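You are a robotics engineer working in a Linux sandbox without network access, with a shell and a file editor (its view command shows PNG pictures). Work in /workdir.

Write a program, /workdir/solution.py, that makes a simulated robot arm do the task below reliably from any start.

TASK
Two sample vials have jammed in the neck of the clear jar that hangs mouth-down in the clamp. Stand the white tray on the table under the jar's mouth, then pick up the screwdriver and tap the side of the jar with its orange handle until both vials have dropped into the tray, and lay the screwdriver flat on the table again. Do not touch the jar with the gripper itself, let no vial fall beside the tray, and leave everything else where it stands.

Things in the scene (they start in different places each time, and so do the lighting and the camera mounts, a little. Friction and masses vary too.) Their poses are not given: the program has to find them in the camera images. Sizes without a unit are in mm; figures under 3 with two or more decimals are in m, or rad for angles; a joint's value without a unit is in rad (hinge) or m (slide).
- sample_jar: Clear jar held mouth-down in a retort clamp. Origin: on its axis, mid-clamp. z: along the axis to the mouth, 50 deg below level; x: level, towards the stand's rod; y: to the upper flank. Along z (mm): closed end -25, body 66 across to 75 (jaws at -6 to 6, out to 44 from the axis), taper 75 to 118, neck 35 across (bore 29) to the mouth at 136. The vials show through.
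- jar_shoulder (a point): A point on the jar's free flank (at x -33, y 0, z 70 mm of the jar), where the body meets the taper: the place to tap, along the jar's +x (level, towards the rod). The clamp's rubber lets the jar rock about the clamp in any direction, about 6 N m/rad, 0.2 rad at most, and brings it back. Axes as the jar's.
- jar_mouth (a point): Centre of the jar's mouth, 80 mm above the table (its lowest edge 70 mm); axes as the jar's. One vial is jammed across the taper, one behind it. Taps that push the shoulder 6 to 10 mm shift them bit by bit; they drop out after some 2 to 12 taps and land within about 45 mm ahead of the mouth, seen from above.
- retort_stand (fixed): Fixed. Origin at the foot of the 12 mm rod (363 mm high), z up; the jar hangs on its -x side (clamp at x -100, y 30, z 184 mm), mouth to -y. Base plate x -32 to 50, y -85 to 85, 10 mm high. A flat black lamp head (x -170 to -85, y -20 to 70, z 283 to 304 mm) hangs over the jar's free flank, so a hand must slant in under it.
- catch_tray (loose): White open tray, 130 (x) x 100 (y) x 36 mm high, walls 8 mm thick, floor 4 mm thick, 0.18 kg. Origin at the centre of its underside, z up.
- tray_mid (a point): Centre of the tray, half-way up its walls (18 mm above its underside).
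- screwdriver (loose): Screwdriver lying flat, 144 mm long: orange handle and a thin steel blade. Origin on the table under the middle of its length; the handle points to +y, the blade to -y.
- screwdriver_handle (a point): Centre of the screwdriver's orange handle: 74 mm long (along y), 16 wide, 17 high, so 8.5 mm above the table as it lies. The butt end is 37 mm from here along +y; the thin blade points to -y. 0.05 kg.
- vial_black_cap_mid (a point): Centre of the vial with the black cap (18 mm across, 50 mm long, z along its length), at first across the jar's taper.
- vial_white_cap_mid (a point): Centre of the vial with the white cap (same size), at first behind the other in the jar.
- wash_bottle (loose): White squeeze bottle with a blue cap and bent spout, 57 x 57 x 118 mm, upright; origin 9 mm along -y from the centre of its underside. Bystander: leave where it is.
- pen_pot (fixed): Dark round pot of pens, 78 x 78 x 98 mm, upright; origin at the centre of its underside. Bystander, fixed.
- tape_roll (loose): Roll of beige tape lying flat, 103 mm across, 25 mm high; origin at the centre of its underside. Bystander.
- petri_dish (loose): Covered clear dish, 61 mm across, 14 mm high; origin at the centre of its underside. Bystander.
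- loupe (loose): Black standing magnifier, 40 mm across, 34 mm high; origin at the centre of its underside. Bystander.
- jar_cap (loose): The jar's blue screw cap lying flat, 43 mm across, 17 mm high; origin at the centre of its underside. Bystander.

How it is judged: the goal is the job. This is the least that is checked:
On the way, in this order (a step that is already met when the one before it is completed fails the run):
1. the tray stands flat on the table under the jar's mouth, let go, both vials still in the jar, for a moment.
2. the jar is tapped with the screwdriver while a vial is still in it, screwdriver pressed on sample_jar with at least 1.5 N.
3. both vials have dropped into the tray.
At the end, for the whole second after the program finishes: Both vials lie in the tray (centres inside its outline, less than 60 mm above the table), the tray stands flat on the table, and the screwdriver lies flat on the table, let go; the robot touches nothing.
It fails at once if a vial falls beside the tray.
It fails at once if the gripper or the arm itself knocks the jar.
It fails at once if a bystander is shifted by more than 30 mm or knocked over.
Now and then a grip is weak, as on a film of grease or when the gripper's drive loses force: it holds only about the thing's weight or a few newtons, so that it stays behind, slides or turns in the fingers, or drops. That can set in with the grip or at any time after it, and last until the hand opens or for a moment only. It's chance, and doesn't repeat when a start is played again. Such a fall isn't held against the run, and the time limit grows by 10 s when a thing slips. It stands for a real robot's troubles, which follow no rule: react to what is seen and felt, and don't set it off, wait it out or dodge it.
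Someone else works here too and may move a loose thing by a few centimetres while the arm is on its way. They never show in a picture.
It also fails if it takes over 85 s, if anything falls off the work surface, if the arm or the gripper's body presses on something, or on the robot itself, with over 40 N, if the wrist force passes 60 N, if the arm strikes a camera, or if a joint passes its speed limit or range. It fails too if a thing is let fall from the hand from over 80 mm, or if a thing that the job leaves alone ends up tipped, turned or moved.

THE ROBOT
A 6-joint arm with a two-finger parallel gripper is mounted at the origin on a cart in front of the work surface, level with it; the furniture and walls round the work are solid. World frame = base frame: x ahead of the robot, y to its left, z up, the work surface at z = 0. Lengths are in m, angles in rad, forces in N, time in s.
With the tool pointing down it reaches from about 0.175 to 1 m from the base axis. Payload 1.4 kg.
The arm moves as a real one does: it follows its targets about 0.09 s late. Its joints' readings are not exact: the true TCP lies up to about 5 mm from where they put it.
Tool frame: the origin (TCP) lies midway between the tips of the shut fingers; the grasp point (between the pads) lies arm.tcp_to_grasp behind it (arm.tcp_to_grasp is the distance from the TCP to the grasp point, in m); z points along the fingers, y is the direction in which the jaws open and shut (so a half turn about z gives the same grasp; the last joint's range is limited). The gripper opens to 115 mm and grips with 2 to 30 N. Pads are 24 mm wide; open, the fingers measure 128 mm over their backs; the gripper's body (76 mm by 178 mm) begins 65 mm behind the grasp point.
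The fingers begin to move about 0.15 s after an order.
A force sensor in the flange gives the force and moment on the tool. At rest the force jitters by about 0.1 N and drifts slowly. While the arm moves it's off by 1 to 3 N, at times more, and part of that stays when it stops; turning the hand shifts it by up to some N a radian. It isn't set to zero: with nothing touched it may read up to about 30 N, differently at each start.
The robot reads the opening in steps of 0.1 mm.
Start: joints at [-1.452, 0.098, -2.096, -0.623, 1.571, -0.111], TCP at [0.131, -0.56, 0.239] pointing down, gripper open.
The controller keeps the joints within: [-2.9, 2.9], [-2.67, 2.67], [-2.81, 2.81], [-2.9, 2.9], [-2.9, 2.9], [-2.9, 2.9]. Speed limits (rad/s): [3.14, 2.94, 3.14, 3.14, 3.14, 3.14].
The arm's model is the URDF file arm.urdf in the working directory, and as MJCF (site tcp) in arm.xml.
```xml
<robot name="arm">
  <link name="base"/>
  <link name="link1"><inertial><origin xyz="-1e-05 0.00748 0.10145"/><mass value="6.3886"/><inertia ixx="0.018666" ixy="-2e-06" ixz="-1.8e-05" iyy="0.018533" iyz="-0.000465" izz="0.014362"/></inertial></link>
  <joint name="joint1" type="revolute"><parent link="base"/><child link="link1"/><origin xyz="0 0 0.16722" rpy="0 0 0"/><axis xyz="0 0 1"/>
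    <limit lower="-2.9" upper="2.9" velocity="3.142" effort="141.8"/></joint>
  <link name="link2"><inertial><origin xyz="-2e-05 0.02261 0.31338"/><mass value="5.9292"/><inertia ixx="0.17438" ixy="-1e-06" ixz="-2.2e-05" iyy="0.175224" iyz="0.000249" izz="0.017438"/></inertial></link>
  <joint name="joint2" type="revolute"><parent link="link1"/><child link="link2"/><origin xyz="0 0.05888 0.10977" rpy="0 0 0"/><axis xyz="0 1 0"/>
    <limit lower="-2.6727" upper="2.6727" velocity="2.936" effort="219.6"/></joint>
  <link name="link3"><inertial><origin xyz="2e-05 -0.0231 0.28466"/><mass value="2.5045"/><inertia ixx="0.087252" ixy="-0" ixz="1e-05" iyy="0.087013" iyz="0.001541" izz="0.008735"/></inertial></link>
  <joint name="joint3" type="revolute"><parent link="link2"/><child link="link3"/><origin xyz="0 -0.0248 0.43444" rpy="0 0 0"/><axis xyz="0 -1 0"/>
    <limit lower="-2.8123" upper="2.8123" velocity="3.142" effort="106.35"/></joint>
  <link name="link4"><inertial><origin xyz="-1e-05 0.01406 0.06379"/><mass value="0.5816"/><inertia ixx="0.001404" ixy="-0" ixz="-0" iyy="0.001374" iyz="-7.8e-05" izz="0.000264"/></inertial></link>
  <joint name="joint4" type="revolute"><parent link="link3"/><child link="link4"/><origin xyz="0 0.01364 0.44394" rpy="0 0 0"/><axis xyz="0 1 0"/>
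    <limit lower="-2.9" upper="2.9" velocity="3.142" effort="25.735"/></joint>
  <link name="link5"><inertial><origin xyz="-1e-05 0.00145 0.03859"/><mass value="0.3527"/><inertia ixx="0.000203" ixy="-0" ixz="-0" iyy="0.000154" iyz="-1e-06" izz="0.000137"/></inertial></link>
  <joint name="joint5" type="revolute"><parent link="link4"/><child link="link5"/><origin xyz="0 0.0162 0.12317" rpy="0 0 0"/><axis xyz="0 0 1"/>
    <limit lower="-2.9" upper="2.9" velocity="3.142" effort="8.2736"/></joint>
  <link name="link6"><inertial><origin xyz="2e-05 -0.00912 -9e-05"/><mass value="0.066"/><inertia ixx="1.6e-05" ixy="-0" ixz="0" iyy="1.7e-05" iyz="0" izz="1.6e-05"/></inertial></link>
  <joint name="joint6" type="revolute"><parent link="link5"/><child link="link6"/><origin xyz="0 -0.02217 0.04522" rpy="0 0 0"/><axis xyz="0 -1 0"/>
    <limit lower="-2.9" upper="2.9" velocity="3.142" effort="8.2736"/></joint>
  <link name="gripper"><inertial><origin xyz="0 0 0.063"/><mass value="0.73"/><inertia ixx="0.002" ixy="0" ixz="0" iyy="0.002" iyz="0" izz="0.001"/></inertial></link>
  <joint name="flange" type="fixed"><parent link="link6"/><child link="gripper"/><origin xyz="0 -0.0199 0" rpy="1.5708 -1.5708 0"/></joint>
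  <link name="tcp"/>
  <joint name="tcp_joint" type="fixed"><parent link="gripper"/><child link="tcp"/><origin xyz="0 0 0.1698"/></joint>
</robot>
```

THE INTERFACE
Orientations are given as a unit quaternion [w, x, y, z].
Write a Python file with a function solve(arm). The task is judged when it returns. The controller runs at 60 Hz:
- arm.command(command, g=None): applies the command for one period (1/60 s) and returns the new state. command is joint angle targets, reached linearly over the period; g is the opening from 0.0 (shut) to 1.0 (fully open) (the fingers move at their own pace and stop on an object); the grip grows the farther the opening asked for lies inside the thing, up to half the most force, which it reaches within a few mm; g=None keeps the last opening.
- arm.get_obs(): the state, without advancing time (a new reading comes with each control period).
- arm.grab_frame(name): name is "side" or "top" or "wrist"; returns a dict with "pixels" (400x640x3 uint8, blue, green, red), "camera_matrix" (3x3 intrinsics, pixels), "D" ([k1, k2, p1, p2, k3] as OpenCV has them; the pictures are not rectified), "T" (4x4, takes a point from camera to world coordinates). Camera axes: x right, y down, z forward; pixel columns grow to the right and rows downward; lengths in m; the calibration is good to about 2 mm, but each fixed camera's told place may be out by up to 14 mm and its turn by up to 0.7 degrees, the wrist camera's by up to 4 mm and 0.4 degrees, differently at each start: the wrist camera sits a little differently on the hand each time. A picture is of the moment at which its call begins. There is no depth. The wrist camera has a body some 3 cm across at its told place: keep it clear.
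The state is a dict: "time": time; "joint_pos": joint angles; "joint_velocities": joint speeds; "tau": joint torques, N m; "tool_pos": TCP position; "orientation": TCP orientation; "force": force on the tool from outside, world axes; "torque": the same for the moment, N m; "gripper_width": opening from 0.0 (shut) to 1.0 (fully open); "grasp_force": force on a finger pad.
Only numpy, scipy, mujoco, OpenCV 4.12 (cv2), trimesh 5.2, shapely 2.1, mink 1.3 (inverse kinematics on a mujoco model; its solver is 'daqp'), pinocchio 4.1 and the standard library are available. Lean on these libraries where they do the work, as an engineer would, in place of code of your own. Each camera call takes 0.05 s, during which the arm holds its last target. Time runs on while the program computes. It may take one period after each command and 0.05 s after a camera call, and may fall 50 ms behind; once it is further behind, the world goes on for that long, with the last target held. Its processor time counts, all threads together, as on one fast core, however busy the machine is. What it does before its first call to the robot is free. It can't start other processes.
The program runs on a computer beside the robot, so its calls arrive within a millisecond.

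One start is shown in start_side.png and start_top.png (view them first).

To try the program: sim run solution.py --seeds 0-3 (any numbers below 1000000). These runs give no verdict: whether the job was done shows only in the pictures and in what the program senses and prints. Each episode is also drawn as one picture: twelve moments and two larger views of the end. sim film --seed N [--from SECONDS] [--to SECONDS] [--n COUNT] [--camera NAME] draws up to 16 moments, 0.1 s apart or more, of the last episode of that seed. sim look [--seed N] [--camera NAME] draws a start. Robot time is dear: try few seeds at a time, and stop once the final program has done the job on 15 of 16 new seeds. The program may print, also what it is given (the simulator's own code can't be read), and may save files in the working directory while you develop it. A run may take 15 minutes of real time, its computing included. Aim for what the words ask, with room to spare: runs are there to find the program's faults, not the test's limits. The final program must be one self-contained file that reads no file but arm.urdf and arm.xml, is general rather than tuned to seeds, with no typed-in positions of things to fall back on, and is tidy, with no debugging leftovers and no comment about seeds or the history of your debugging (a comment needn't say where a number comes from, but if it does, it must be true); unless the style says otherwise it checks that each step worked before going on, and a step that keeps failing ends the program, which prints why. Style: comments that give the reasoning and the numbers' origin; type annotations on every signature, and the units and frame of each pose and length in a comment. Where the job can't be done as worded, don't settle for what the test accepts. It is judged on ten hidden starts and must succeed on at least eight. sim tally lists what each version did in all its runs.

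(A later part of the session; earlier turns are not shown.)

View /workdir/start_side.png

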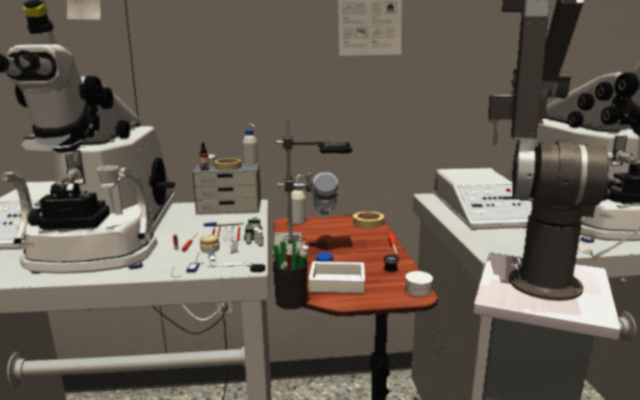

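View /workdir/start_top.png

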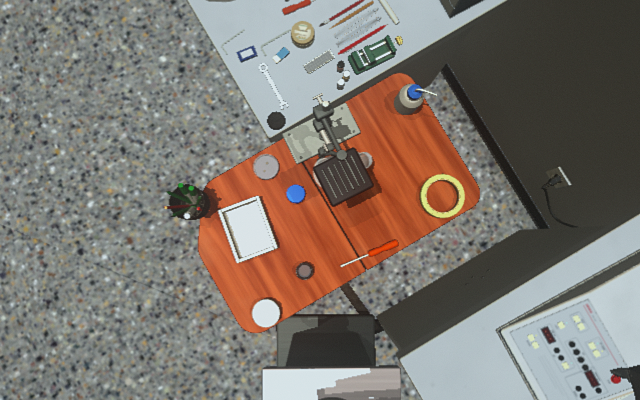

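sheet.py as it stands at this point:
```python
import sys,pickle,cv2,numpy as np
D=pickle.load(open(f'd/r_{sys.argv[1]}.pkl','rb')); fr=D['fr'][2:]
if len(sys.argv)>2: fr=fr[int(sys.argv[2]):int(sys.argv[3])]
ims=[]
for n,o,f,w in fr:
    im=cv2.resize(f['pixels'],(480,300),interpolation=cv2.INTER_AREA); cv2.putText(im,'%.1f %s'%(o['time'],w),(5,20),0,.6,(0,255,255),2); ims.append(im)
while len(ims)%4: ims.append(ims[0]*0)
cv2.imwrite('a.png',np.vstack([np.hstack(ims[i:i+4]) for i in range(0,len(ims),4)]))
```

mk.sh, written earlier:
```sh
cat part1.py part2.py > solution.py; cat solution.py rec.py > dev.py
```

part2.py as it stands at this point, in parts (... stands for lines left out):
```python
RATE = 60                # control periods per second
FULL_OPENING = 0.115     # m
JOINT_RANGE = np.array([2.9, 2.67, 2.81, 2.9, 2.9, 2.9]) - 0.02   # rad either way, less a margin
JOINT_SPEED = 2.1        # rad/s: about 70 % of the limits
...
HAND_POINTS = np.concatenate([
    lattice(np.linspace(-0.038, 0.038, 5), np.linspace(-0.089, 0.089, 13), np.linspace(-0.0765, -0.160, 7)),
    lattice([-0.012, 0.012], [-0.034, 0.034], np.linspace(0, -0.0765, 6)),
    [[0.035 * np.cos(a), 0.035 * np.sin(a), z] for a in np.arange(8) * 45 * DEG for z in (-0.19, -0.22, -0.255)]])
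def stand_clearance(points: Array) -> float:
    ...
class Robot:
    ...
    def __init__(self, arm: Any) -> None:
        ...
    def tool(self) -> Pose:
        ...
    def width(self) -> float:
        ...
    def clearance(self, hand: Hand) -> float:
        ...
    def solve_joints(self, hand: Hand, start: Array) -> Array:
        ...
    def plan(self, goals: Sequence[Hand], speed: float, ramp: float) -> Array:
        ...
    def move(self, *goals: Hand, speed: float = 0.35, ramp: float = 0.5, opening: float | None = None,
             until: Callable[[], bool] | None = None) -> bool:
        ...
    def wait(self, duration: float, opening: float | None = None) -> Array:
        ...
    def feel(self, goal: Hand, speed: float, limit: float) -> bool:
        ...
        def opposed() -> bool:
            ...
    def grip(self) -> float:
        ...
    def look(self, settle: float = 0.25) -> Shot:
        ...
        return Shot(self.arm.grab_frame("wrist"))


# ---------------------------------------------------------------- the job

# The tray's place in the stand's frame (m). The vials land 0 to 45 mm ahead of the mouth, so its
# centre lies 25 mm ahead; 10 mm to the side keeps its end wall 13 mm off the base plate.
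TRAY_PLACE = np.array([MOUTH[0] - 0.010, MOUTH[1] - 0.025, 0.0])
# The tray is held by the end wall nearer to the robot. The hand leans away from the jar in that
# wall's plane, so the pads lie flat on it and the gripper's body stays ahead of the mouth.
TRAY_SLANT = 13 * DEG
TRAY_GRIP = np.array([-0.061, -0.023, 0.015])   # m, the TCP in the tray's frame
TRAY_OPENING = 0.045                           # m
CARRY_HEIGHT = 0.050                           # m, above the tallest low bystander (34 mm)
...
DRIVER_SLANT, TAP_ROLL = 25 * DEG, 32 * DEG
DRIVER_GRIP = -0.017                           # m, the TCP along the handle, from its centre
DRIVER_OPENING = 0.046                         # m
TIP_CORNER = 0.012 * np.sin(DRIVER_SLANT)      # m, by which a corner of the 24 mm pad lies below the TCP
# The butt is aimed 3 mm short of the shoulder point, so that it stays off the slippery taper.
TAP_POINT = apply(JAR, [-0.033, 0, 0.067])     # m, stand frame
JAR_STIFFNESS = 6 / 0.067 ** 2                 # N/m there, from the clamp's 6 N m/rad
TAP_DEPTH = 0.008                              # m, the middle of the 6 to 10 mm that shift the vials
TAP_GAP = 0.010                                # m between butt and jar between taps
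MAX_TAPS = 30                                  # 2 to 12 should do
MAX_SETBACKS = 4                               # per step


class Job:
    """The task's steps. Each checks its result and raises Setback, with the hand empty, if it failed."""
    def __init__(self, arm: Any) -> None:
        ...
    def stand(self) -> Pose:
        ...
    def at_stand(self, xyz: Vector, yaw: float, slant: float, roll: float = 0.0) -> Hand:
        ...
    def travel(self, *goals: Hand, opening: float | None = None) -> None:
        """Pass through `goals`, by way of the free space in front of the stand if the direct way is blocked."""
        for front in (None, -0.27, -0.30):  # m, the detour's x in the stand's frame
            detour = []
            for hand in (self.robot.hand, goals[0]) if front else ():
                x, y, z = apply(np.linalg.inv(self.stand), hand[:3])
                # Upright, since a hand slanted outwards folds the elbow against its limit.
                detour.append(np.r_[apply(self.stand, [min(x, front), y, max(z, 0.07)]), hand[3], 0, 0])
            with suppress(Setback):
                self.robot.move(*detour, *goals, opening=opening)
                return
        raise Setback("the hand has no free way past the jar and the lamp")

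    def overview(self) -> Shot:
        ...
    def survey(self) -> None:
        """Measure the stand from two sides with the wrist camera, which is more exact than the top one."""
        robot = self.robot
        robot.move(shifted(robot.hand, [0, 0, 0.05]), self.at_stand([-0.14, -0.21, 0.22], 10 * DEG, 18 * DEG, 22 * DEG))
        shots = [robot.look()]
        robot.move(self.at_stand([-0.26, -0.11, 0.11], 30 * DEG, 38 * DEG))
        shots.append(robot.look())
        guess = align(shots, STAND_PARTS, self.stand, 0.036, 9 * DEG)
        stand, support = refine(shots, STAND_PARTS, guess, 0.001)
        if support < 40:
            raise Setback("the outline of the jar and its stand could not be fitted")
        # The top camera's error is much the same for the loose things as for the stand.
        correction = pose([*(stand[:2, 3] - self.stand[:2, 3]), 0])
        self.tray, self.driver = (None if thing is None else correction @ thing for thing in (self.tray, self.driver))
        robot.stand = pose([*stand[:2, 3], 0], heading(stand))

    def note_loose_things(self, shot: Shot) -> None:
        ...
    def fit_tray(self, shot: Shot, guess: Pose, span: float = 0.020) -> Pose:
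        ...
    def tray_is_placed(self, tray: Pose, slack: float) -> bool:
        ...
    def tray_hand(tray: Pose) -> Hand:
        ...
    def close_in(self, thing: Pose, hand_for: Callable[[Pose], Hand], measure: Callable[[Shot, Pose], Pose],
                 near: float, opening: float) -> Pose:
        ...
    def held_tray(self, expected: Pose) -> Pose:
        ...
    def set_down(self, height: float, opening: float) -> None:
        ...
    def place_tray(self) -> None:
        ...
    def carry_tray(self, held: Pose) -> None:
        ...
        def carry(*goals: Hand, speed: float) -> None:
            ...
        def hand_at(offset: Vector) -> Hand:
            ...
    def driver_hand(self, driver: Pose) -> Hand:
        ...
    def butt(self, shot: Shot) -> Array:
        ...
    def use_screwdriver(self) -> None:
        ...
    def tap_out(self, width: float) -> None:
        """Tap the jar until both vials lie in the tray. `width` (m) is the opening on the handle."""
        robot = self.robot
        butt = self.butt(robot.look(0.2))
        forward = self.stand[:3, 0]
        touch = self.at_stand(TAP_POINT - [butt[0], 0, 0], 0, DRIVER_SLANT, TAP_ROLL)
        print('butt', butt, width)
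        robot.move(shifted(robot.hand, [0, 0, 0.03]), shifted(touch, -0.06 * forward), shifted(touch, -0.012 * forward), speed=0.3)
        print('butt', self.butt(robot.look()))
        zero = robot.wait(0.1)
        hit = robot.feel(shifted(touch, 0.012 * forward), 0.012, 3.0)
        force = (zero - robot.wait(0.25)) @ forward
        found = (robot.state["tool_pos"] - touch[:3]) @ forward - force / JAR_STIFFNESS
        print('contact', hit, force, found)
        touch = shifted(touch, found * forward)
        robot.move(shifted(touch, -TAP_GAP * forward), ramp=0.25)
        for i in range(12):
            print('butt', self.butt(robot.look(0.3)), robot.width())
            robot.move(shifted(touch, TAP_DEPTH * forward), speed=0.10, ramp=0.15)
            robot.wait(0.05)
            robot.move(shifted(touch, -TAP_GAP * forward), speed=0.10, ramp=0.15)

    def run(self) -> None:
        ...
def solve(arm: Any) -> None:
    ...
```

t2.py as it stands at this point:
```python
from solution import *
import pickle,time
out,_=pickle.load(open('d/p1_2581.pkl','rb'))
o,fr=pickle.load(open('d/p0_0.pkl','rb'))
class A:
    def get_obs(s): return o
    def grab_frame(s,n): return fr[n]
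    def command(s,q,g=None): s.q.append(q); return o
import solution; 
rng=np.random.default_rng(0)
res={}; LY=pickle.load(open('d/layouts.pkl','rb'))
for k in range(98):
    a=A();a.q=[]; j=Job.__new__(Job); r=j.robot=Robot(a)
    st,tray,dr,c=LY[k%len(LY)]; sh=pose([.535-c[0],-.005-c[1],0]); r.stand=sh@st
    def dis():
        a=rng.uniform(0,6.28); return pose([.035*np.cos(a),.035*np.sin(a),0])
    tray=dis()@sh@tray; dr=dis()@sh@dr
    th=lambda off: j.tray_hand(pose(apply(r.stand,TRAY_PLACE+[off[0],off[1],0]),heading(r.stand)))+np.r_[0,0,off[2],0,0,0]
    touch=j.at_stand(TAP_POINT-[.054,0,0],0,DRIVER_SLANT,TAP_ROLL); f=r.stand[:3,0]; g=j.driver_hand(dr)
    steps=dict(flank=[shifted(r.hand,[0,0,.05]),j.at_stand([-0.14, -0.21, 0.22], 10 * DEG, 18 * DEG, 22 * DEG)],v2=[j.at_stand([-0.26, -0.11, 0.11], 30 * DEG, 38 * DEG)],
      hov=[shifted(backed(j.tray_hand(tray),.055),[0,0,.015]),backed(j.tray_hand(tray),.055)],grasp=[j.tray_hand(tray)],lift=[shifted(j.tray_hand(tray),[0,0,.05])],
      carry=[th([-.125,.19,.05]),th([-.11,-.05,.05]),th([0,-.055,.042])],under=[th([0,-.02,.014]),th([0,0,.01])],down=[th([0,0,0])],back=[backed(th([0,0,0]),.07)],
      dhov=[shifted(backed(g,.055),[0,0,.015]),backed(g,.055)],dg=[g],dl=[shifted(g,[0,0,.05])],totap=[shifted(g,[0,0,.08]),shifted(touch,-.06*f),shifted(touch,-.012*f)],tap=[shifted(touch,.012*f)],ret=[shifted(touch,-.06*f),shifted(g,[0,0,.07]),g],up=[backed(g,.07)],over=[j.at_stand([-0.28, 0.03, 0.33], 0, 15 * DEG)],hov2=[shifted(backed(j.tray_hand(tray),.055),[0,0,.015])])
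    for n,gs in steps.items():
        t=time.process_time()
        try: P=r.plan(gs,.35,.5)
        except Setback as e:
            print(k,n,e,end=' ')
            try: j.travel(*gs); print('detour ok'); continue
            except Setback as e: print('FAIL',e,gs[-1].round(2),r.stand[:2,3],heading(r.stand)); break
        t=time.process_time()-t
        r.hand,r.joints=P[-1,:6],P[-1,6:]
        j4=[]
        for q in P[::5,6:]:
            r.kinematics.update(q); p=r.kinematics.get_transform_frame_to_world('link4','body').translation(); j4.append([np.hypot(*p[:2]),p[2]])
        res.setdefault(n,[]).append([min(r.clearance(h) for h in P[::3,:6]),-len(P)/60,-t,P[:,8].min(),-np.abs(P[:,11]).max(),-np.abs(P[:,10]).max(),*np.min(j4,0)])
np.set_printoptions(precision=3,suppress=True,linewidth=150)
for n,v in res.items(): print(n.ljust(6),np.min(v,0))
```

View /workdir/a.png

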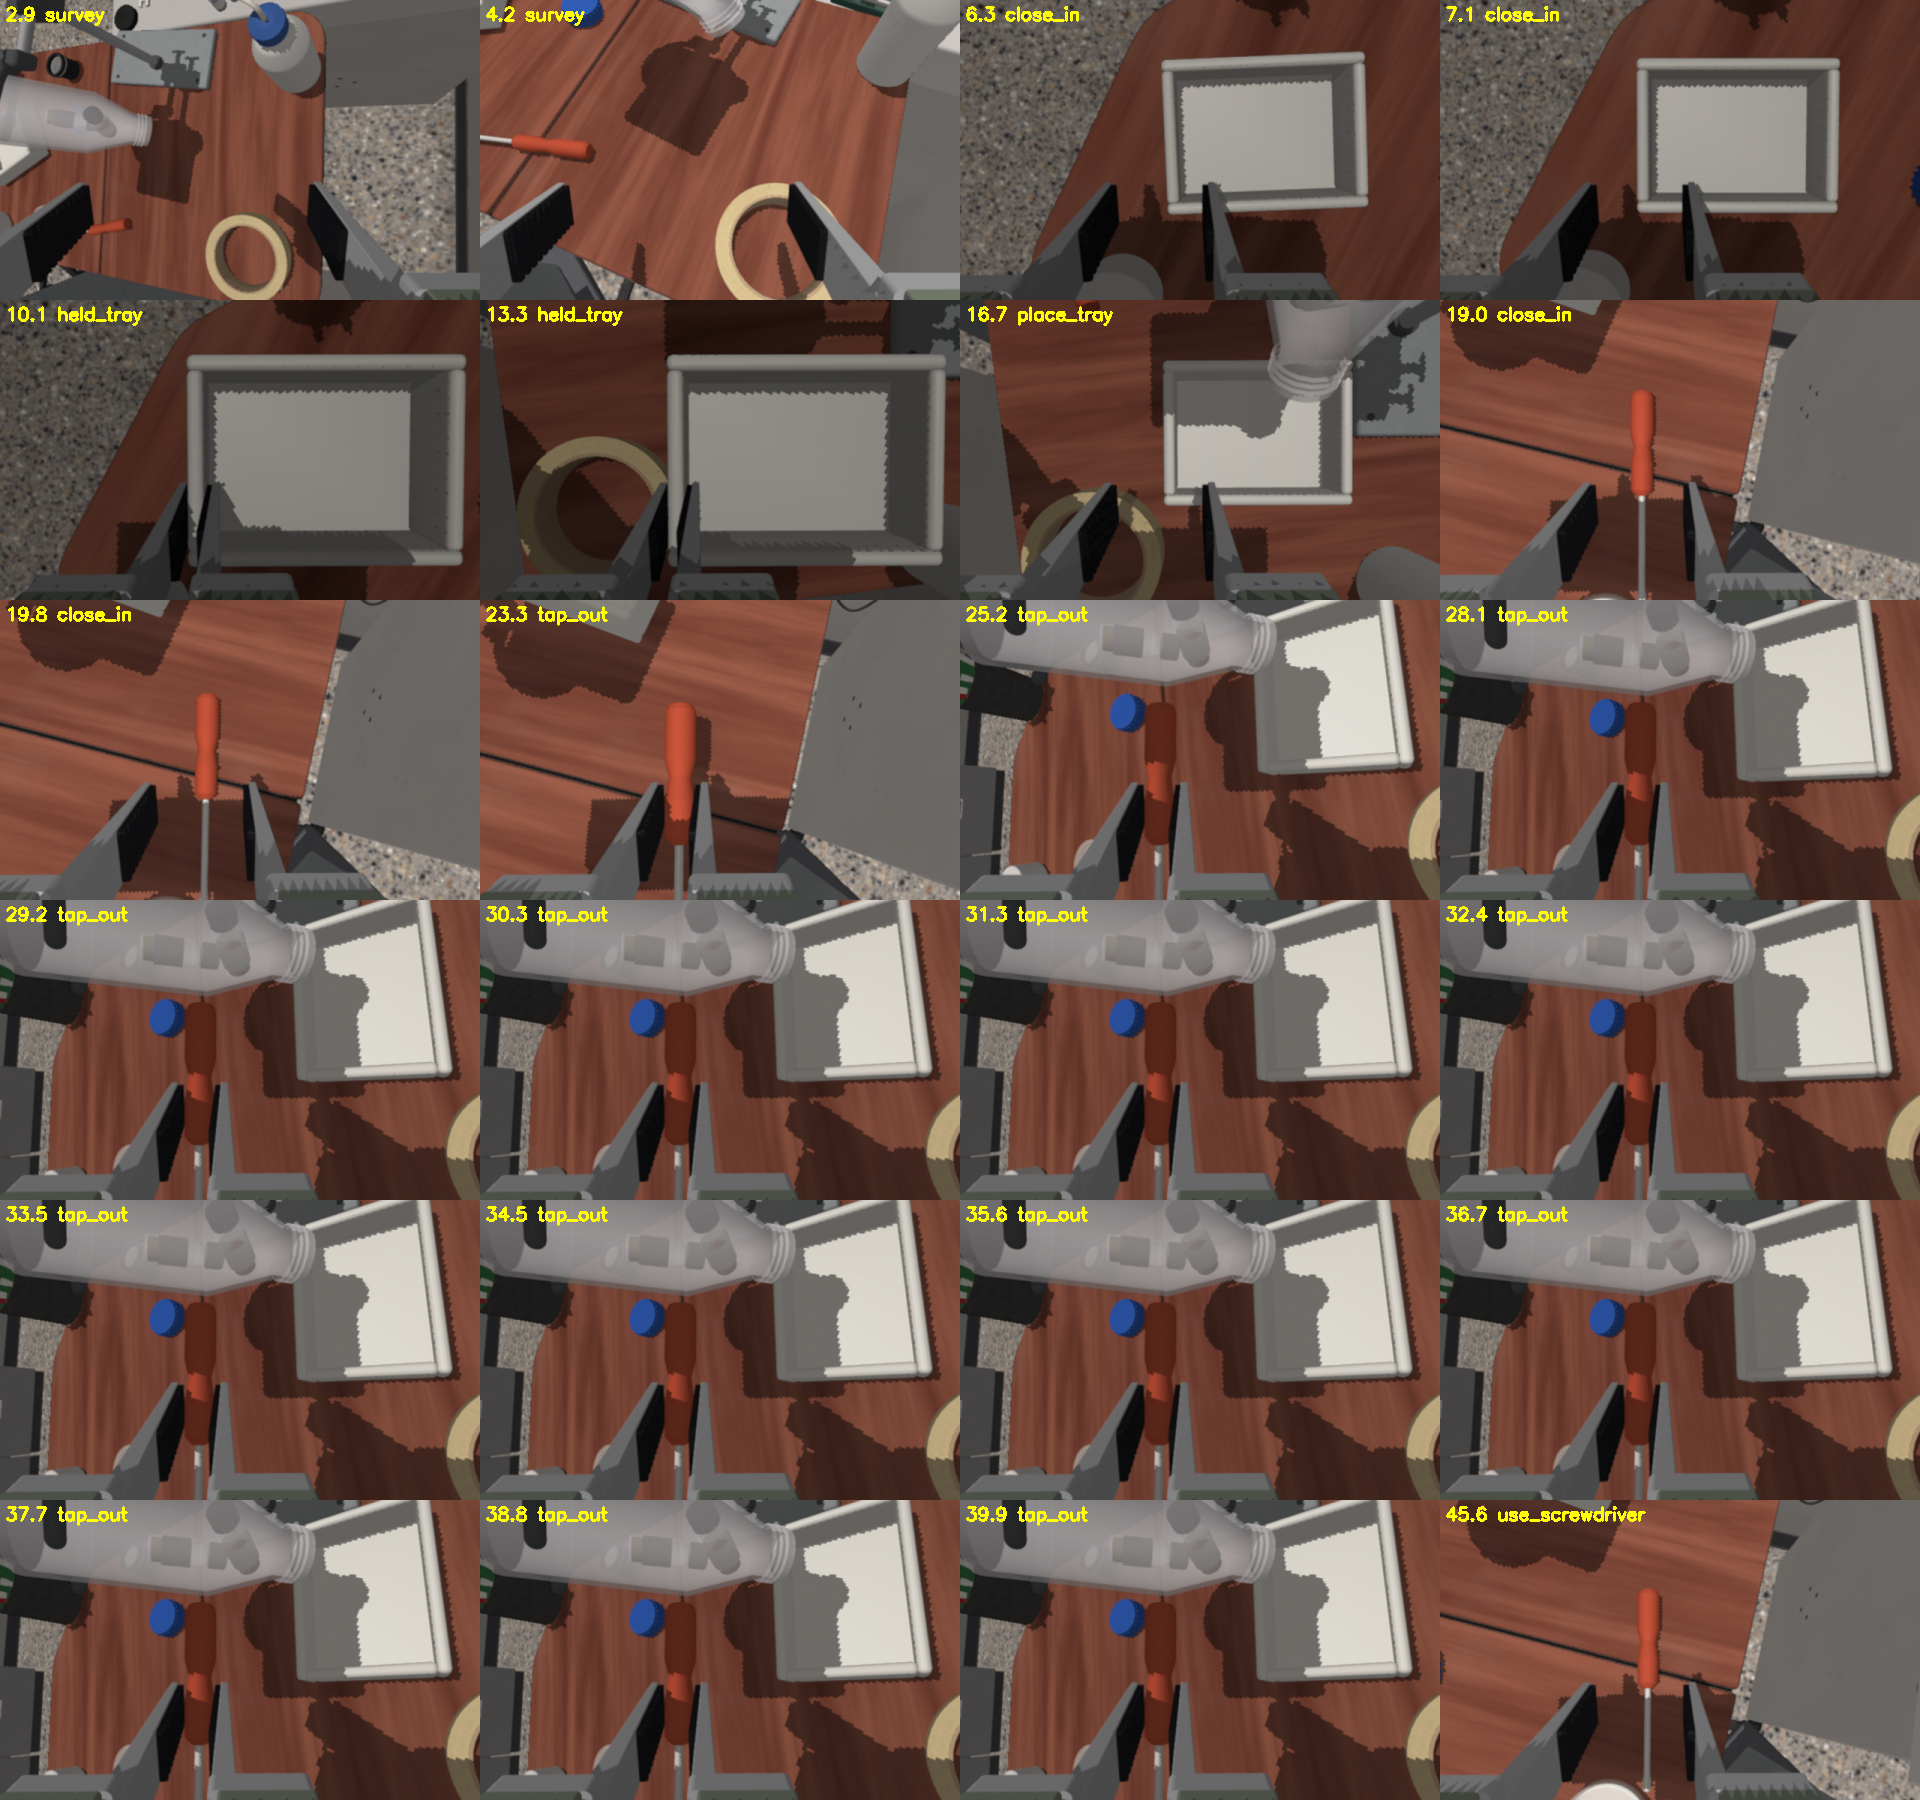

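```bash
cd /workdir; python -c "
import pickle,numpy as np,cv2
D=pickle.load(open('d/r_2581.pkl','rb'));fr=D['fr'][2:]
ims=[cv2.resize(cv2.convertScaleAbs(fr[i][2]['pixels'][0:140,140:440],alpha=3,beta=-280),None,fx=3,fy=3,interpolation=cv2.INTER_CUBIC) for i in (11,12,13,15,18,22)]
cv2.imwrite('a.png',np.vstack([np.hstack(ims[i:i+2]) for i in (0,2,4)]))"; sim film --seed 0 --from 28.3 --to 29.1 --n 8 --camera wrist
```

View /workdir/a.png

```text
picture: /workdir/pics/part_0_0.png
```

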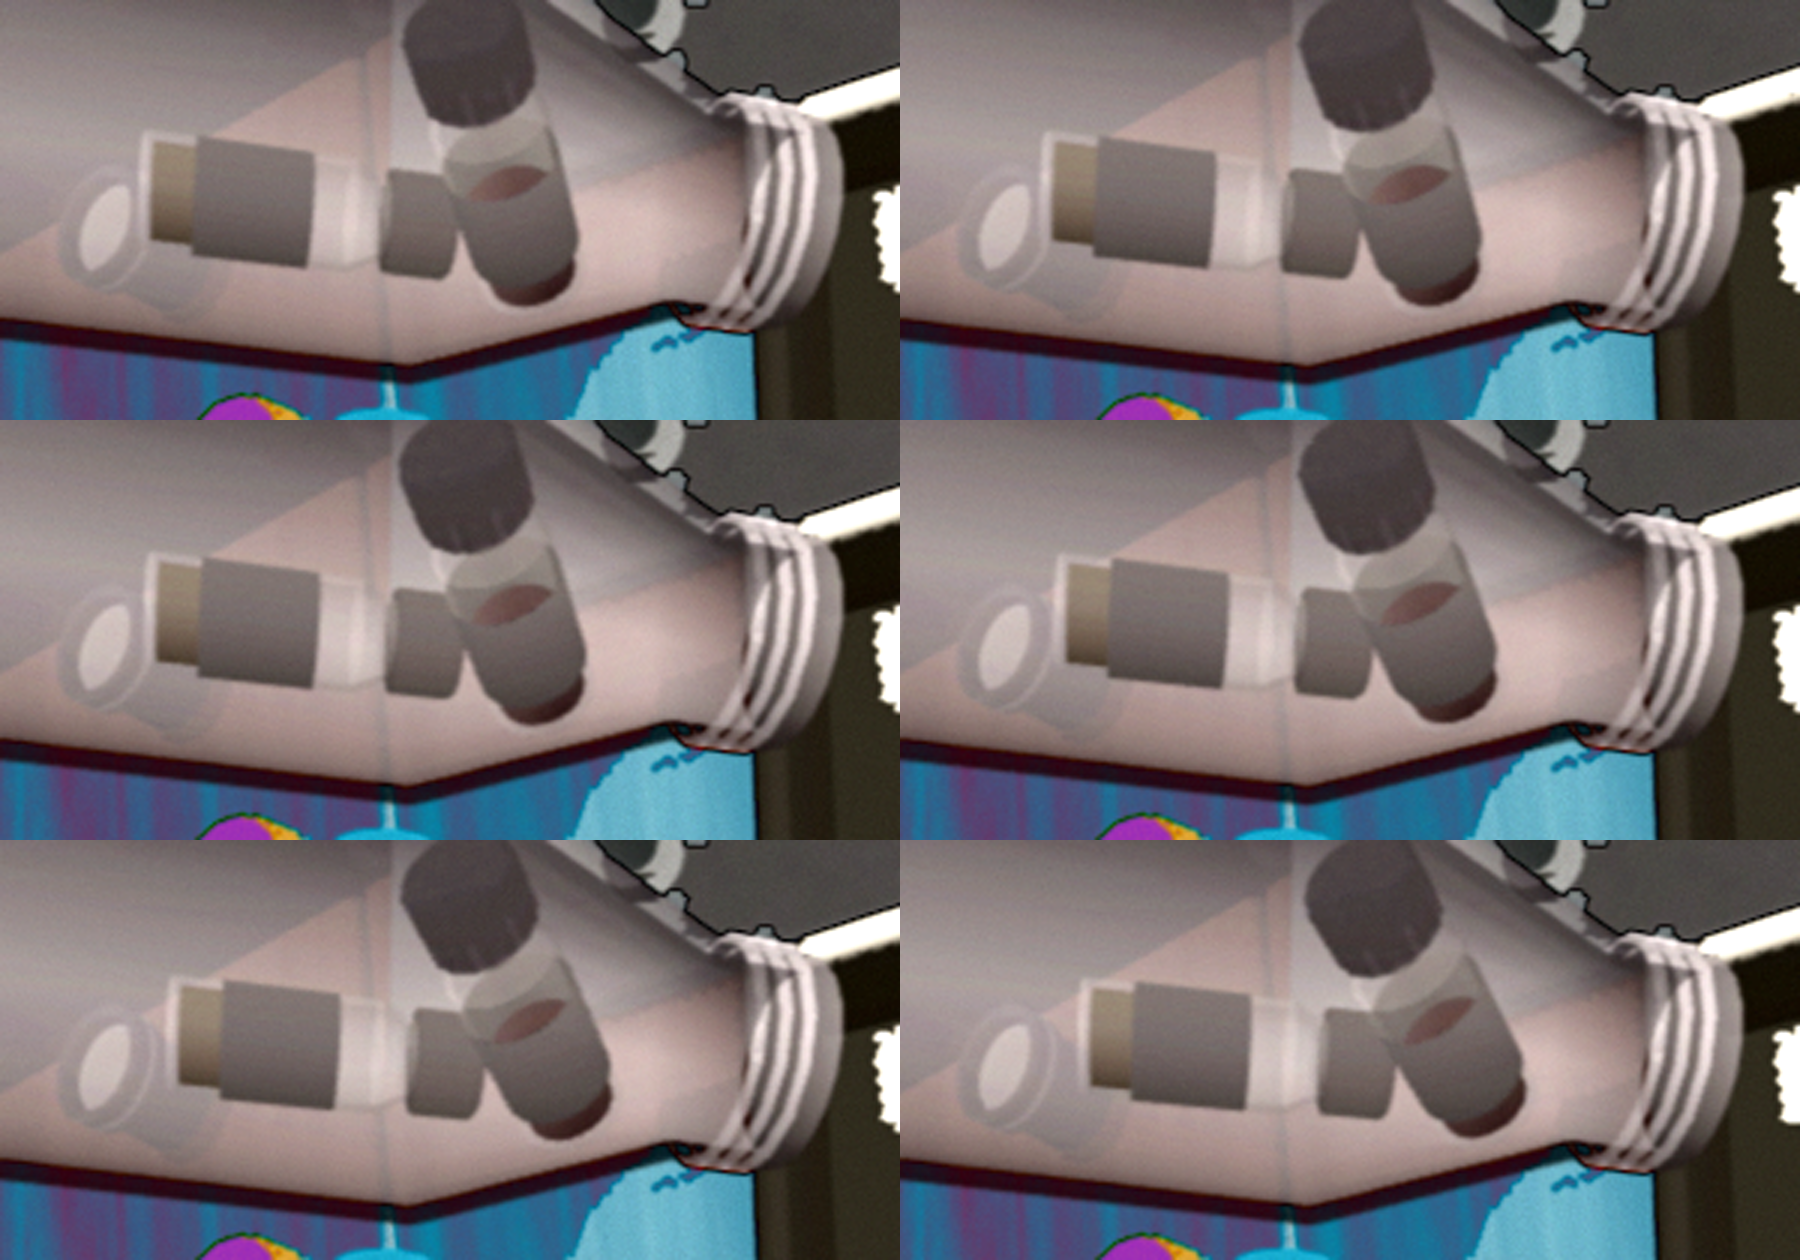

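```bash
cd /workdir; python - <<'E'
s=open('part2.py').read()
a=s.index("        for i in range(12):");b=s.index("    def run(")
s=s[:a]+'''        stroke = TAP_DEPTH + 0.002
        for i in range(10):
            self.butt(robot.look(0.4))
            print(self.tap(touch, stroke))

    def tap(self, touch: Hand, stroke: float) -> tuple[float, float]:
        """One brisk tap, ordered `stroke` (m) beyond `touch`. Returns the depth (m) and force (N) reached."""
        robot, forward = self.robot, self.stand[:3, 0]
        zero = robot.wait(0.1)
        trace = []

        def record() -> bool:
            trace.append([(robot.state["tool_pos"] - touch[:3]) @ forward, (zero - robot.state["force"]) @ forward])
            return False

        robot.move(shifted(touch, stroke * forward), speed=0.20, ramp=0.12, until=record)
        robot.move(shifted(touch, -TAP_GAP * forward), speed=0.20, ramp=0.12, until=record)
        depth, force = np.max(trace, axis=0)
        return float(depth), float(force)

'''+s[b:]
s=s.replace("TAP_DEPTH = 0.008 ","TAP_DEPTH = 0.0085").replace("TAP_GAP = 0.010","TAP_GAP = 0.016")
s=s.replace("self.at_stand([-0.26, -0.11, 0.11], 30 * DEG, 38 * DEG)","self.at_stand([-0.27, -0.10, 0.17], 25 * DEG, 44 * DEG)")
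open('part2.py','w').write(s)
E
sed -i 's/\[-0.26, -0.11, 0.11\], 30 \* DEG, 38/[-0.27, -0.10, 0.17], 25 * DEG, 44/' t2.py
sh mk.sh; python t2.py | grep -v 'hov2.*ok$' | head -30
```

```text
1 hov the hand would come too close to the jar or the lamp detour ok
8 hov the hand would come too close to the jar or the lamp detour ok
10 over the hand would come too close to the jar or the lamp detour ok
13 hov the hand would come too close to the jar or the lamp detour ok
24 hov the hand would come too close to the jar or the lamp detour ok
28 hov the hand would come too close to the jar or the lamp detour ok
31 hov the hand would come too close to the jar or the lamp detour ok
32 hov the hand would come too close to the jar or the lamp detour ok
33 hov the hand would come too close to the jar or the lamp detour ok
33 over the hand would come too close to the jar or the lamp detour ok
39 hov the hand would come too close to the jar or the lamp detour ok
43 over the hand would come too close to the jar or the lamp detour ok
44 hov the hand would come too close to the jar or the lamp detour ok
46 hov the hand would come too close to the jar or the lamp detour ok
47 hov the hand would come too close to the jar or the lamp detour ok
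48 hov the hand would come too close to the jar or the lamp detour ok
49 hov the hand would come too close to the jar or the lamp detour ok
49 over the hand would come too close to the jar or the lamp detour ok
50 hov the hand would come too close to the jar or the lamp detour ok
58 hov the hand would come too close to the jar or the lamp detour ok
61 hov the hand would come too close to the jar or the lamp detour ok
63 hov the hand would come too close to the jar or the lamp detour ok
67 hov the hand would come too close to the jar or the lamp detour ok
69 hov the hand would come too close to the jar or the lamp detour ok
73 hov the hand would come too close to the jar or the lamp detour ok
76 hov the hand would come too close to the jar or the lamp detour ok
77 hov the hand would come too close to the jar or the lamp detour ok
79 hov the hand would come too close to the jar or the lamp detour ok
79 over the hand would come too close to the jar or the lamp detour ok
81 hov the hand would come too close to the jar or the lamp detour ok
```

```bash
cd /workdir; python - <<'E'
s=open('part2.py').read()
s=s.replace("detour.append(np.r_[apply(self.stand, [min(x, front), y, max(z, 0.07)]), hand[3], 0, 0])","""spot = [min(x, front), np.clip(y, -0.15, 0.15), max(z, 0.07)]
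                detour.append(np.r_[apply(self.stand, spot), hand[3], 0, 0])""")
open('part2.py','w').write(s)
E
sh mk.sh; python t2.py | grep -v 'ok$' | head -30;  sim run dev.py --seeds 0,3; python sheet.py 2581 10 22; mv a.png b.png; python sheet.py 785
```

View /workdir/b.png

View /workdir/a.png

```text
flank  [ 0.14  -2.517 -0.188 -2.312 -1.191 -2.061  0.315  0.412]
v2     [ 0.093 -1.083 -0.074 -2.761 -1.725 -2.339  0.172  0.25 ]
hov    [ 0.012 -1.85  -0.137 -2.783 -2.219 -2.339  0.164  0.242]
grasp  [ 0.006 -0.667 -0.024 -2.768 -2.259 -1.798  0.168  0.189]
lift   [ 0.009 -0.65  -0.022 -2.742 -2.239 -1.798  0.178  0.189]
carry  [ 0.014 -2.4   -0.187 -2.742 -2.627 -1.798  0.178  0.239]
under  [ 0.022 -0.7   -0.03  -2.27  -2.513 -1.783  0.373  0.245]
down   [ 0.017 -0.533 -0.008 -2.27  -2.461 -1.783  0.373  0.235]
back   [ 0.017 -0.7   -0.03  -2.268 -2.477 -1.783  0.373  0.235]
dhov   [ 0.011 -2.433 -0.24  -2.746 -2.477 -1.878  0.159  0.183]
dg     [ 0.011 -0.667 -0.024 -2.743 -1.558 -1.38   0.159  0.132]
dl     [ 0.019 -0.65  -0.024 -2.708 -1.5   -1.38   0.174  0.132]
totap  [ 0.019 -2.017 -0.14  -2.73  -1.5   -2.265  0.174  0.182]
tap    [ 0.017 -0.583 -0.015 -2.559 -0.954 -2.265  0.255  0.246]
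ret    [ 0.017 -2.217 -0.168 -2.725 -1.5   -2.265  0.174  0.132]
up     [ 0.011 -0.7   -0.032 -2.766 -1.574 -1.38   0.155  0.132]
over   [ 0.011 -1.633 -0.119 -2.777 -1.574 -1.775  0.155  0.197]
hov2   [ 0.021 -1.667 -0.142 -2.774 -2.219 -1.81   0.168  0.258]
seed 0: ran (44.59 s, 0.19 s of it while the program computed)
  peaks (forces smoothed over 0.04 s; joint_speed as a share of its limit): {'wrist_N': 21.47, 'joint_speed': 0.67}
  printed:
    tag 2581
    tray [[ 1.     -0.0028 -0.002  -0.1102]
     [ 0.0028  1.     -0.0028 -0.0827]
     [ 0.002   0.0028  1.      0.0008]
     [ 0.      0.      0.      1.    ]]
    butt [ 0.054 -0.001] 0.01687632493483927
    butt [ 0.054  -0.0012]
    contact True 4.27698870535761 0.002129351489240535
    (0.009733795859518663, 11.627594933612453)
    (0.009519355124487875, 10.302282738749197)
    (0.009674707503119072, 10.829524283109446)
    (0.00963864452800817, 10.091508722343269)
    (0.009690631965447623, 10.53309209309047)
    (0.009671971344800565, 10.392620830579965)
    (0.009702781342058358, 10.265420827286912)
    (0.009688911783428506, 9.796976615517437)
    (0.009719038835696654, 9.949115572003068)
    (0.009731503047549234, 9.926797266856335)
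    survey@0.0 place_tray@4.2 carry_tray@8.5 set_down@14.4 use_screwdriver@16.7 tap_out@23.1 set_down@40.0
seed 3: ran (44.78 s, 0.3 s of it while the program computed)
  peaks (forces smoothed over 0.04 s; joint_speed as a share of its limit): {'wrist_N': 18.78, 'joint_speed': 0.66}; upsets: ['catch_tray was moved 25 mm at 5.2 s']
  printed:
    tag 785
    tray [[ 1.      0.001   0.0049 -0.1097]
     [-0.001   1.      0.0062 -0.0833]
     [-0.0049 -0.0062  1.      0.002 ]
     [ 0.      0.      0.      1.    ]]
    butt [ 0.0545 -0.0002] 0.01687632493483927
    butt [ 0.054  -0.0005]
    contact True 4.628000254653636 0.0016998692228819426
    (0.010143164880205193, 11.648195440739471)
    (0.010098443064039318, 9.965899737113961)
    (0.01020473121633202, 9.950811439208074)
    (0.010199399682277406, 9.532186258025574)
    (0.010234362054870784, 9.829779699856921)
    (0.010246606607145999, 9.181904608340083)
    (0.01029609620437798, 9.996697412580774)
    (0.01030718288024403, 10.640093274768892)
    (0.010311860851495215, 9.52265200222427)
    (0.010320322420957047, 9.544157889727256)
    survey@0.0 place_tray@4.1 carry_tray@8.6 set_down@14.1 use_screwdriver@16.4 tap_out@23.0 set_down@40.2
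seed 0 drawn, picture: /workdir/pics/film_9_0.png
seed 3 drawn, picture: /workdir/pics/film_9_3.png
2 run
```

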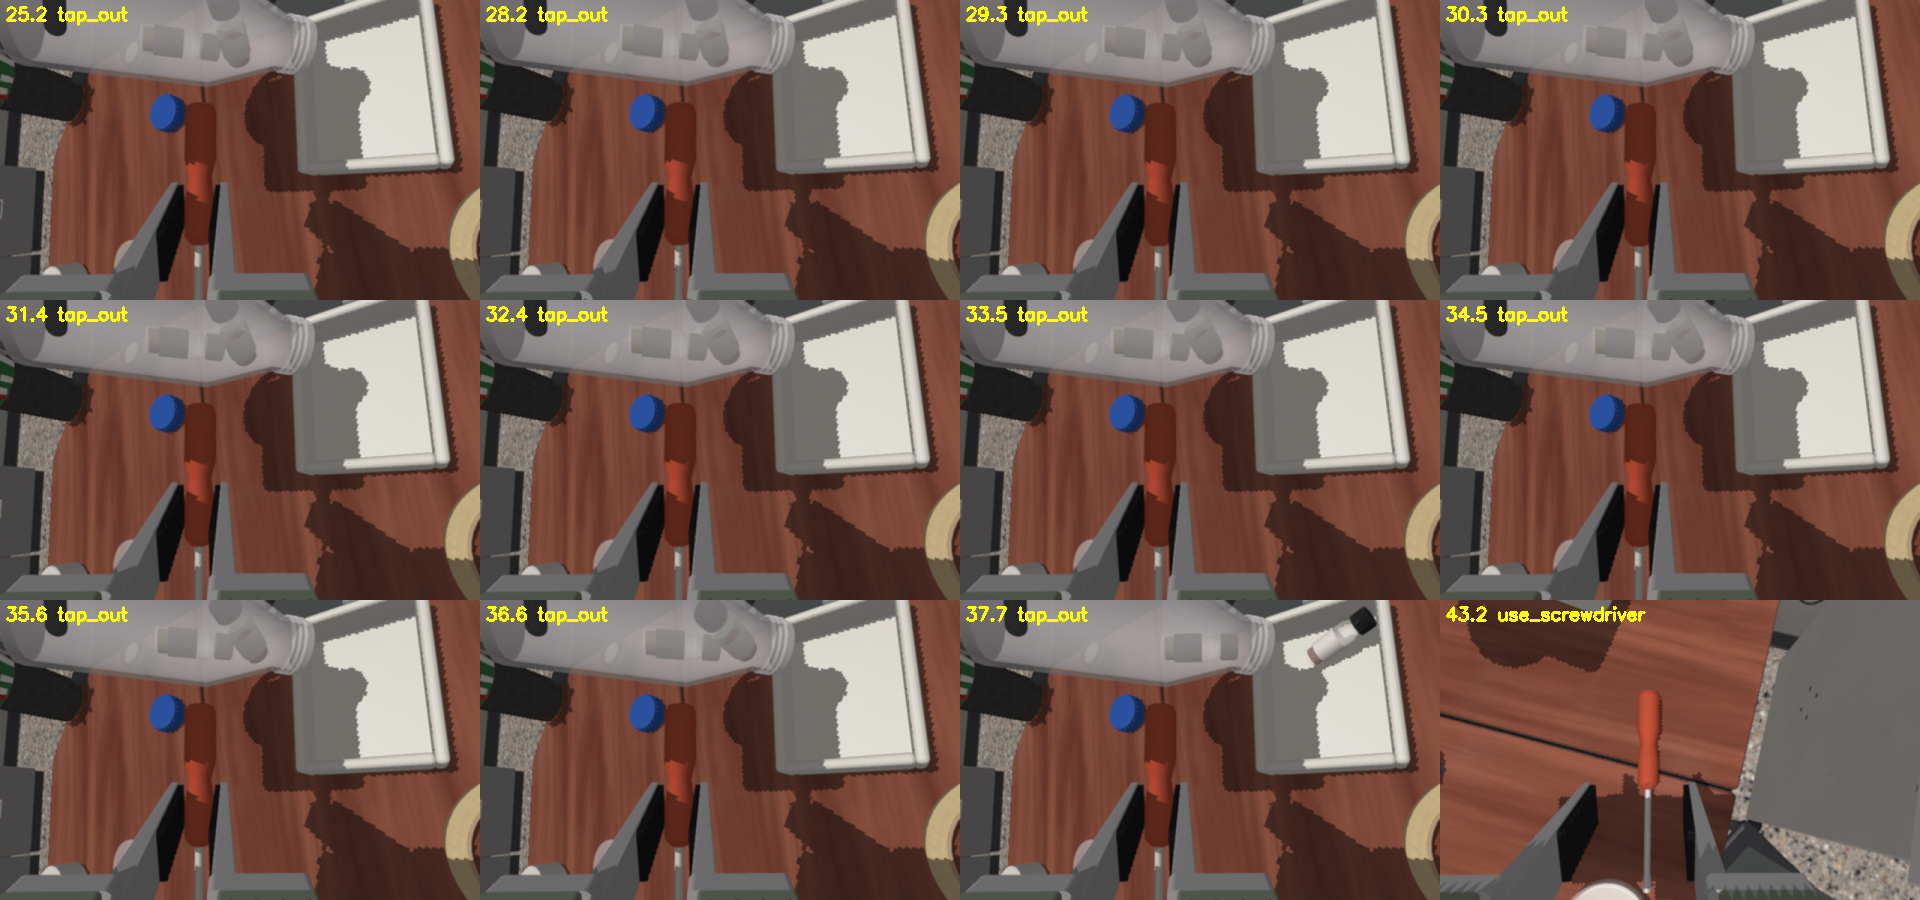

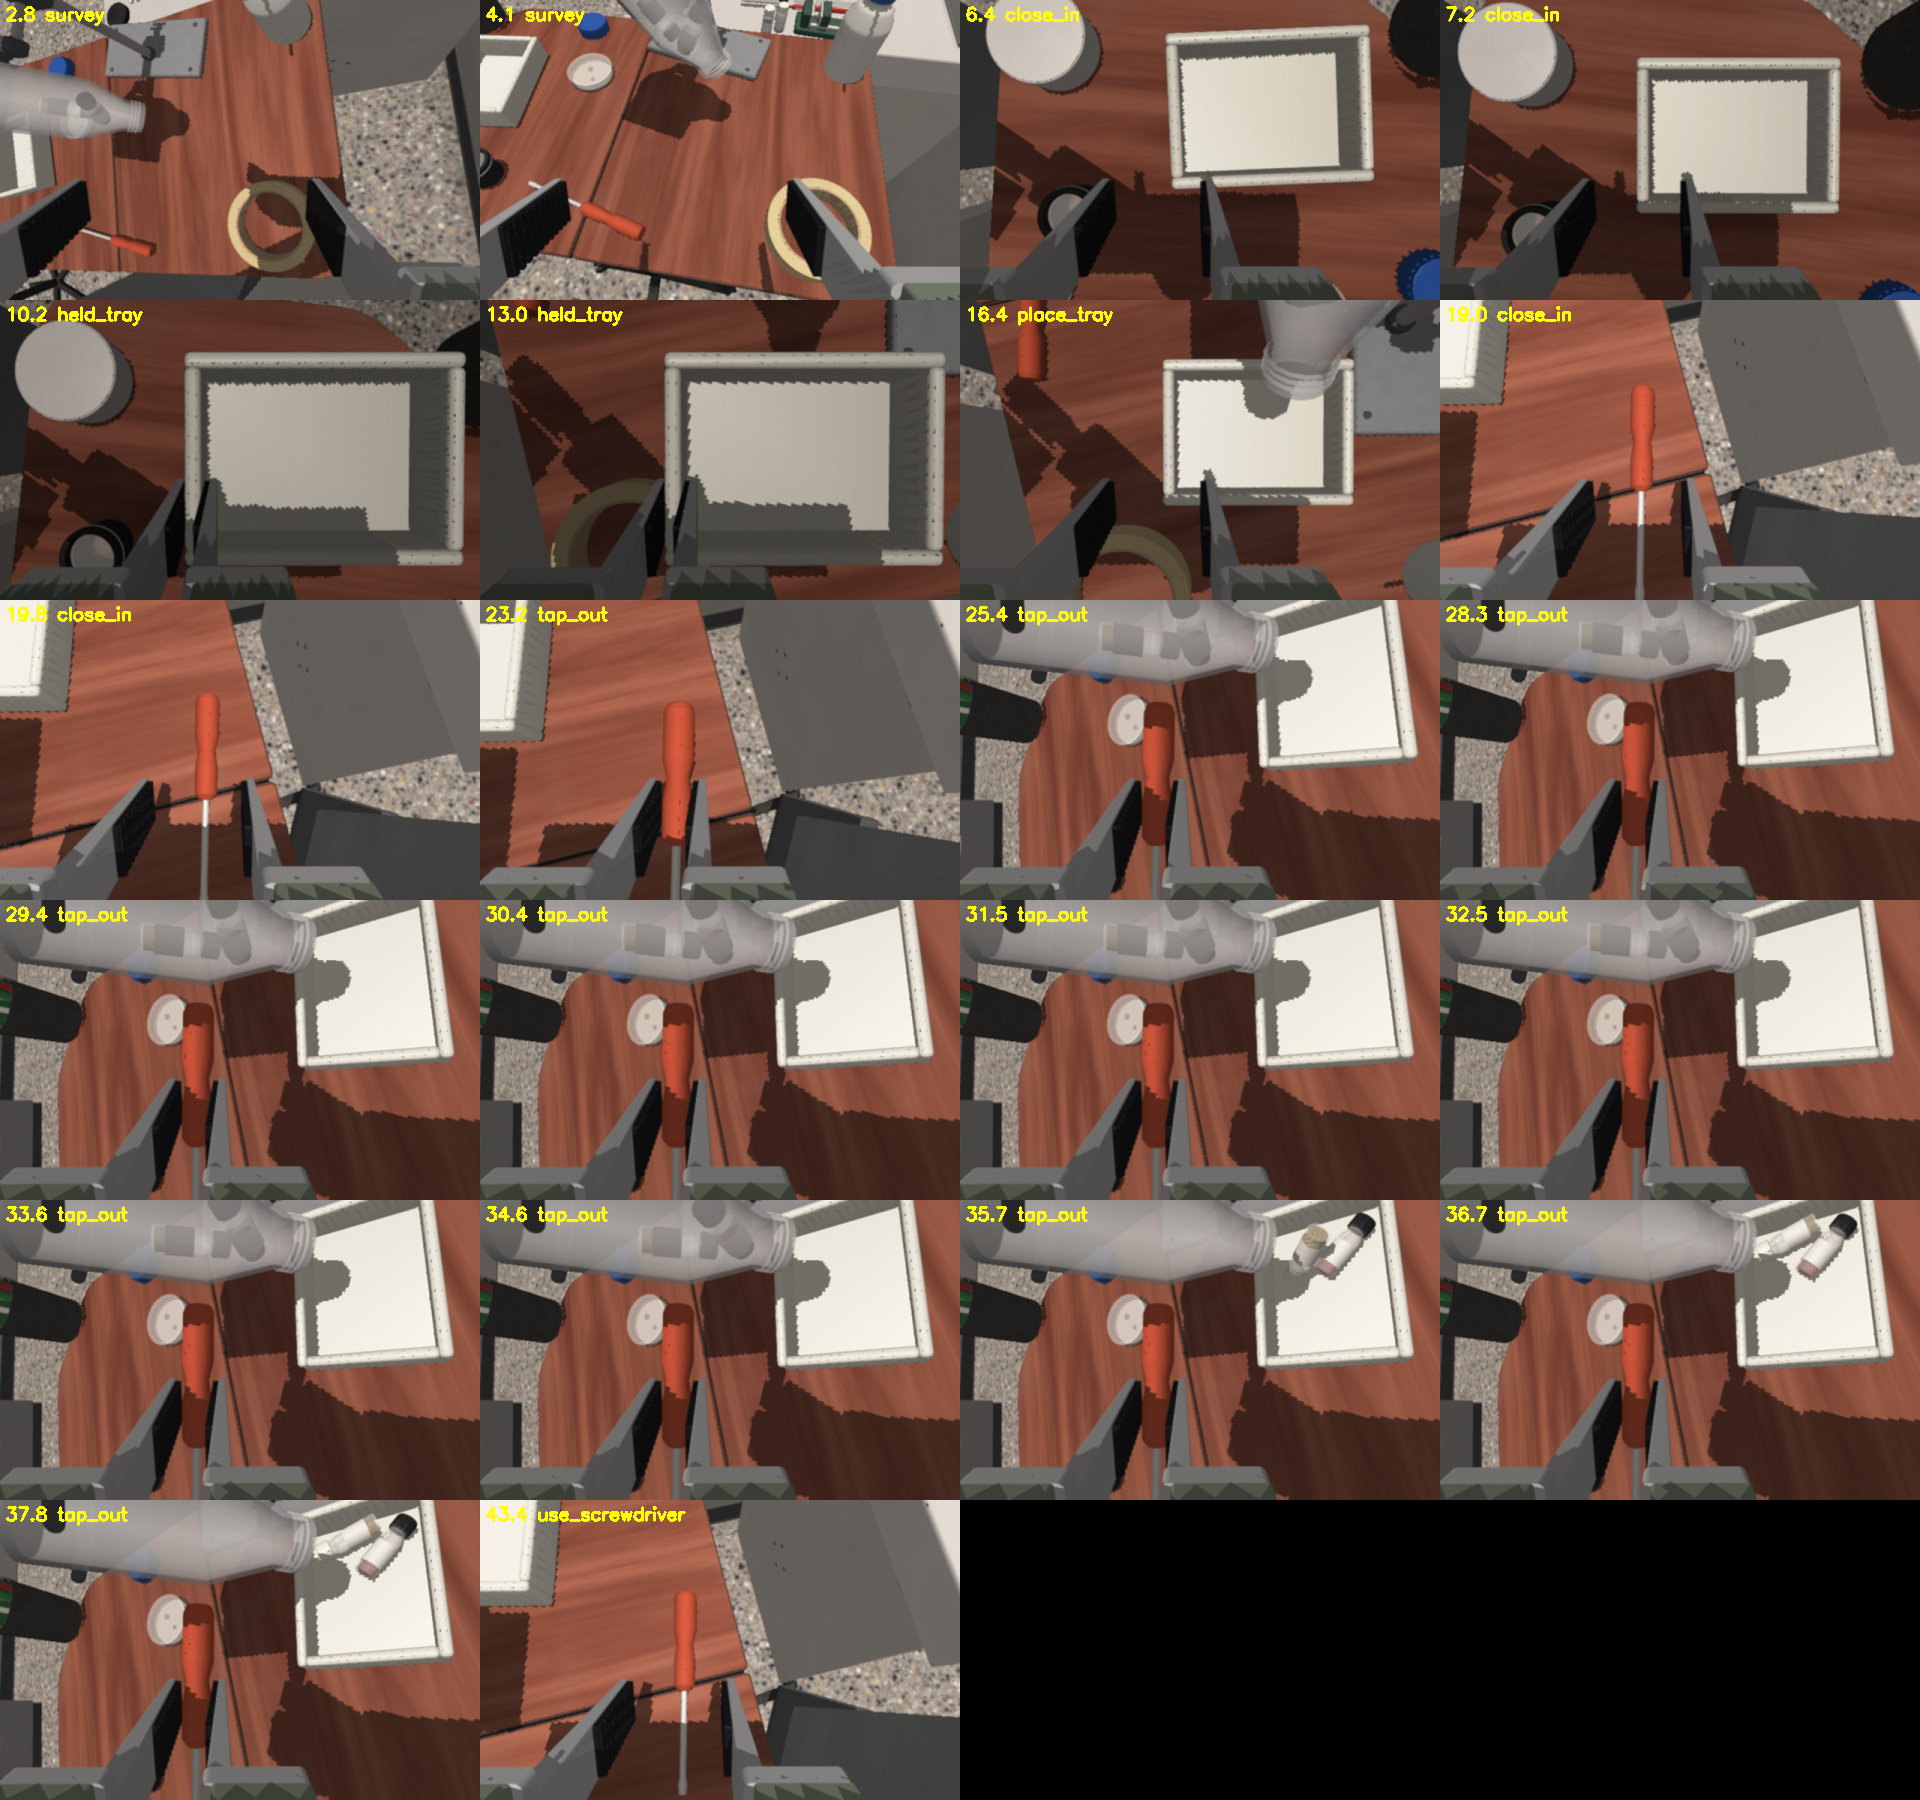

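```bash
cd /workdir; python - <<'E'
s=open('part2.py').read()
s=s.replace("for i in range(10):","for i in range(11):").replace("TAP_DEPTH + 0.002","TAP_DEPTH + 0.003").replace("MOUTH[0] - 0.010","MOUTH[0] - 0.007")
open('part2.py','w').write(s)
E
sh mk.sh; cp d/r_2581.pkl d/r_a2581.pkl; cp d/r_785.pkl d/r_a785.pkl; sim run dev.py --seeds 8,11,1 | grep -v '^ *\[\|^ *(0'
cat > z.py <<'E'
import sys,pickle,cv2,numpy as np
rows=[]
for t in sys.argv[1:]:
    D=pickle.load(open(f'd/r_{t}.pkl','rb')); fr=[f for f in D['fr'] if f[3]=='tap_out'][2:]
    rows.append(np.hstack([cv2.resize(fr[i][2]['pixels'][0:250,180:640],None,fx=1.4,fy=1.4,interpolation=cv2.INTER_CUBIC) for i in (0,len(fr)*2//3,-1)]))
cv2.imwrite('a.png',np.vstack(rows))
E
ls d
```

```text
seed 8: ran (45.33 s, 0.25 s of it while the program computed)
  peaks (forces smoothed over 0.04 s; joint_speed as a share of its limit): {'wrist_N': 21.67, 'joint_speed': 0.66}; upsets: ['catch_tray was moved 16 mm at 5.3 s']
  printed:
    tag 5031
    tray [[ 1.     -0.0015 -0.0061 -0.1065]
    butt [0.054  0.0008] 0.01687632493483927
    butt [0.054  0.0006]
    contact True 4.567550107148168 0.0007006220518243115
    survey@0.0 place_tray@4.3 carry_tray@8.3 set_down@13.8 use_screwdriver@16.1 tap_out@22.5 set_down@40.8
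seed 11: ran (44.25 s, 0.35 s of it while the program computed)
  peaks (forces smoothed over 0.04 s; joint_speed as a share of its limit): {'wrist_N': 16.68, 'joint_speed': 0.66}
  printed:
    tag 6443
    tray [[ 0.9999  0.0012 -0.0132 -0.1056]
    butt [ 0.0535 -0.0017] 0.01687632493483927
    butt [ 0.0535 -0.0019]
    contact True 3.560749837164527 0.000607265295071855
    survey@0.0 place_tray@4.1 carry_tray@8.3 set_down@13.4 use_screwdriver@15.7 tap_out@22.0 set_down@39.7
seed 1: ran (46.16 s, 0.19 s of it while the program computed)
  peaks (forces smoothed over 0.04 s; joint_speed as a share of its limit): {'wrist_N': 22.38, 'joint_speed': 0.67}
  printed:
    tag 4602
    tray [[ 0.9999 -0.0003 -0.0139 -0.1068]
    butt [0.054  0.0026] 0.01687632493483927
    butt [0.054  0.0025]
    contact True 4.311483842161164 0.0017578277024099306
    survey@0.0 place_tray@4.3 carry_tray@8.4 set_down@14.0 use_screwdriver@16.3 tap_out@22.9 set_down@41.6
seed 1 drawn, picture: /workdir/pics/film_12_1.png
seed 8 drawn, picture: /workdir/pics/film_12_8.png
seed 11 drawn, picture: /workdir/pics/film_12_11.png
3 run
layouts.pkl
p0_0.pkl
p1_2581.pkl
p1_5031.pkl
p1_6443.pkl
p1_785.pkl
r_2581.pkl
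r_4602.pkl
r_5031.pkl
r_6443.pkl
r_785.pkl
r_a2581.pkl
r_a785.pkl
```

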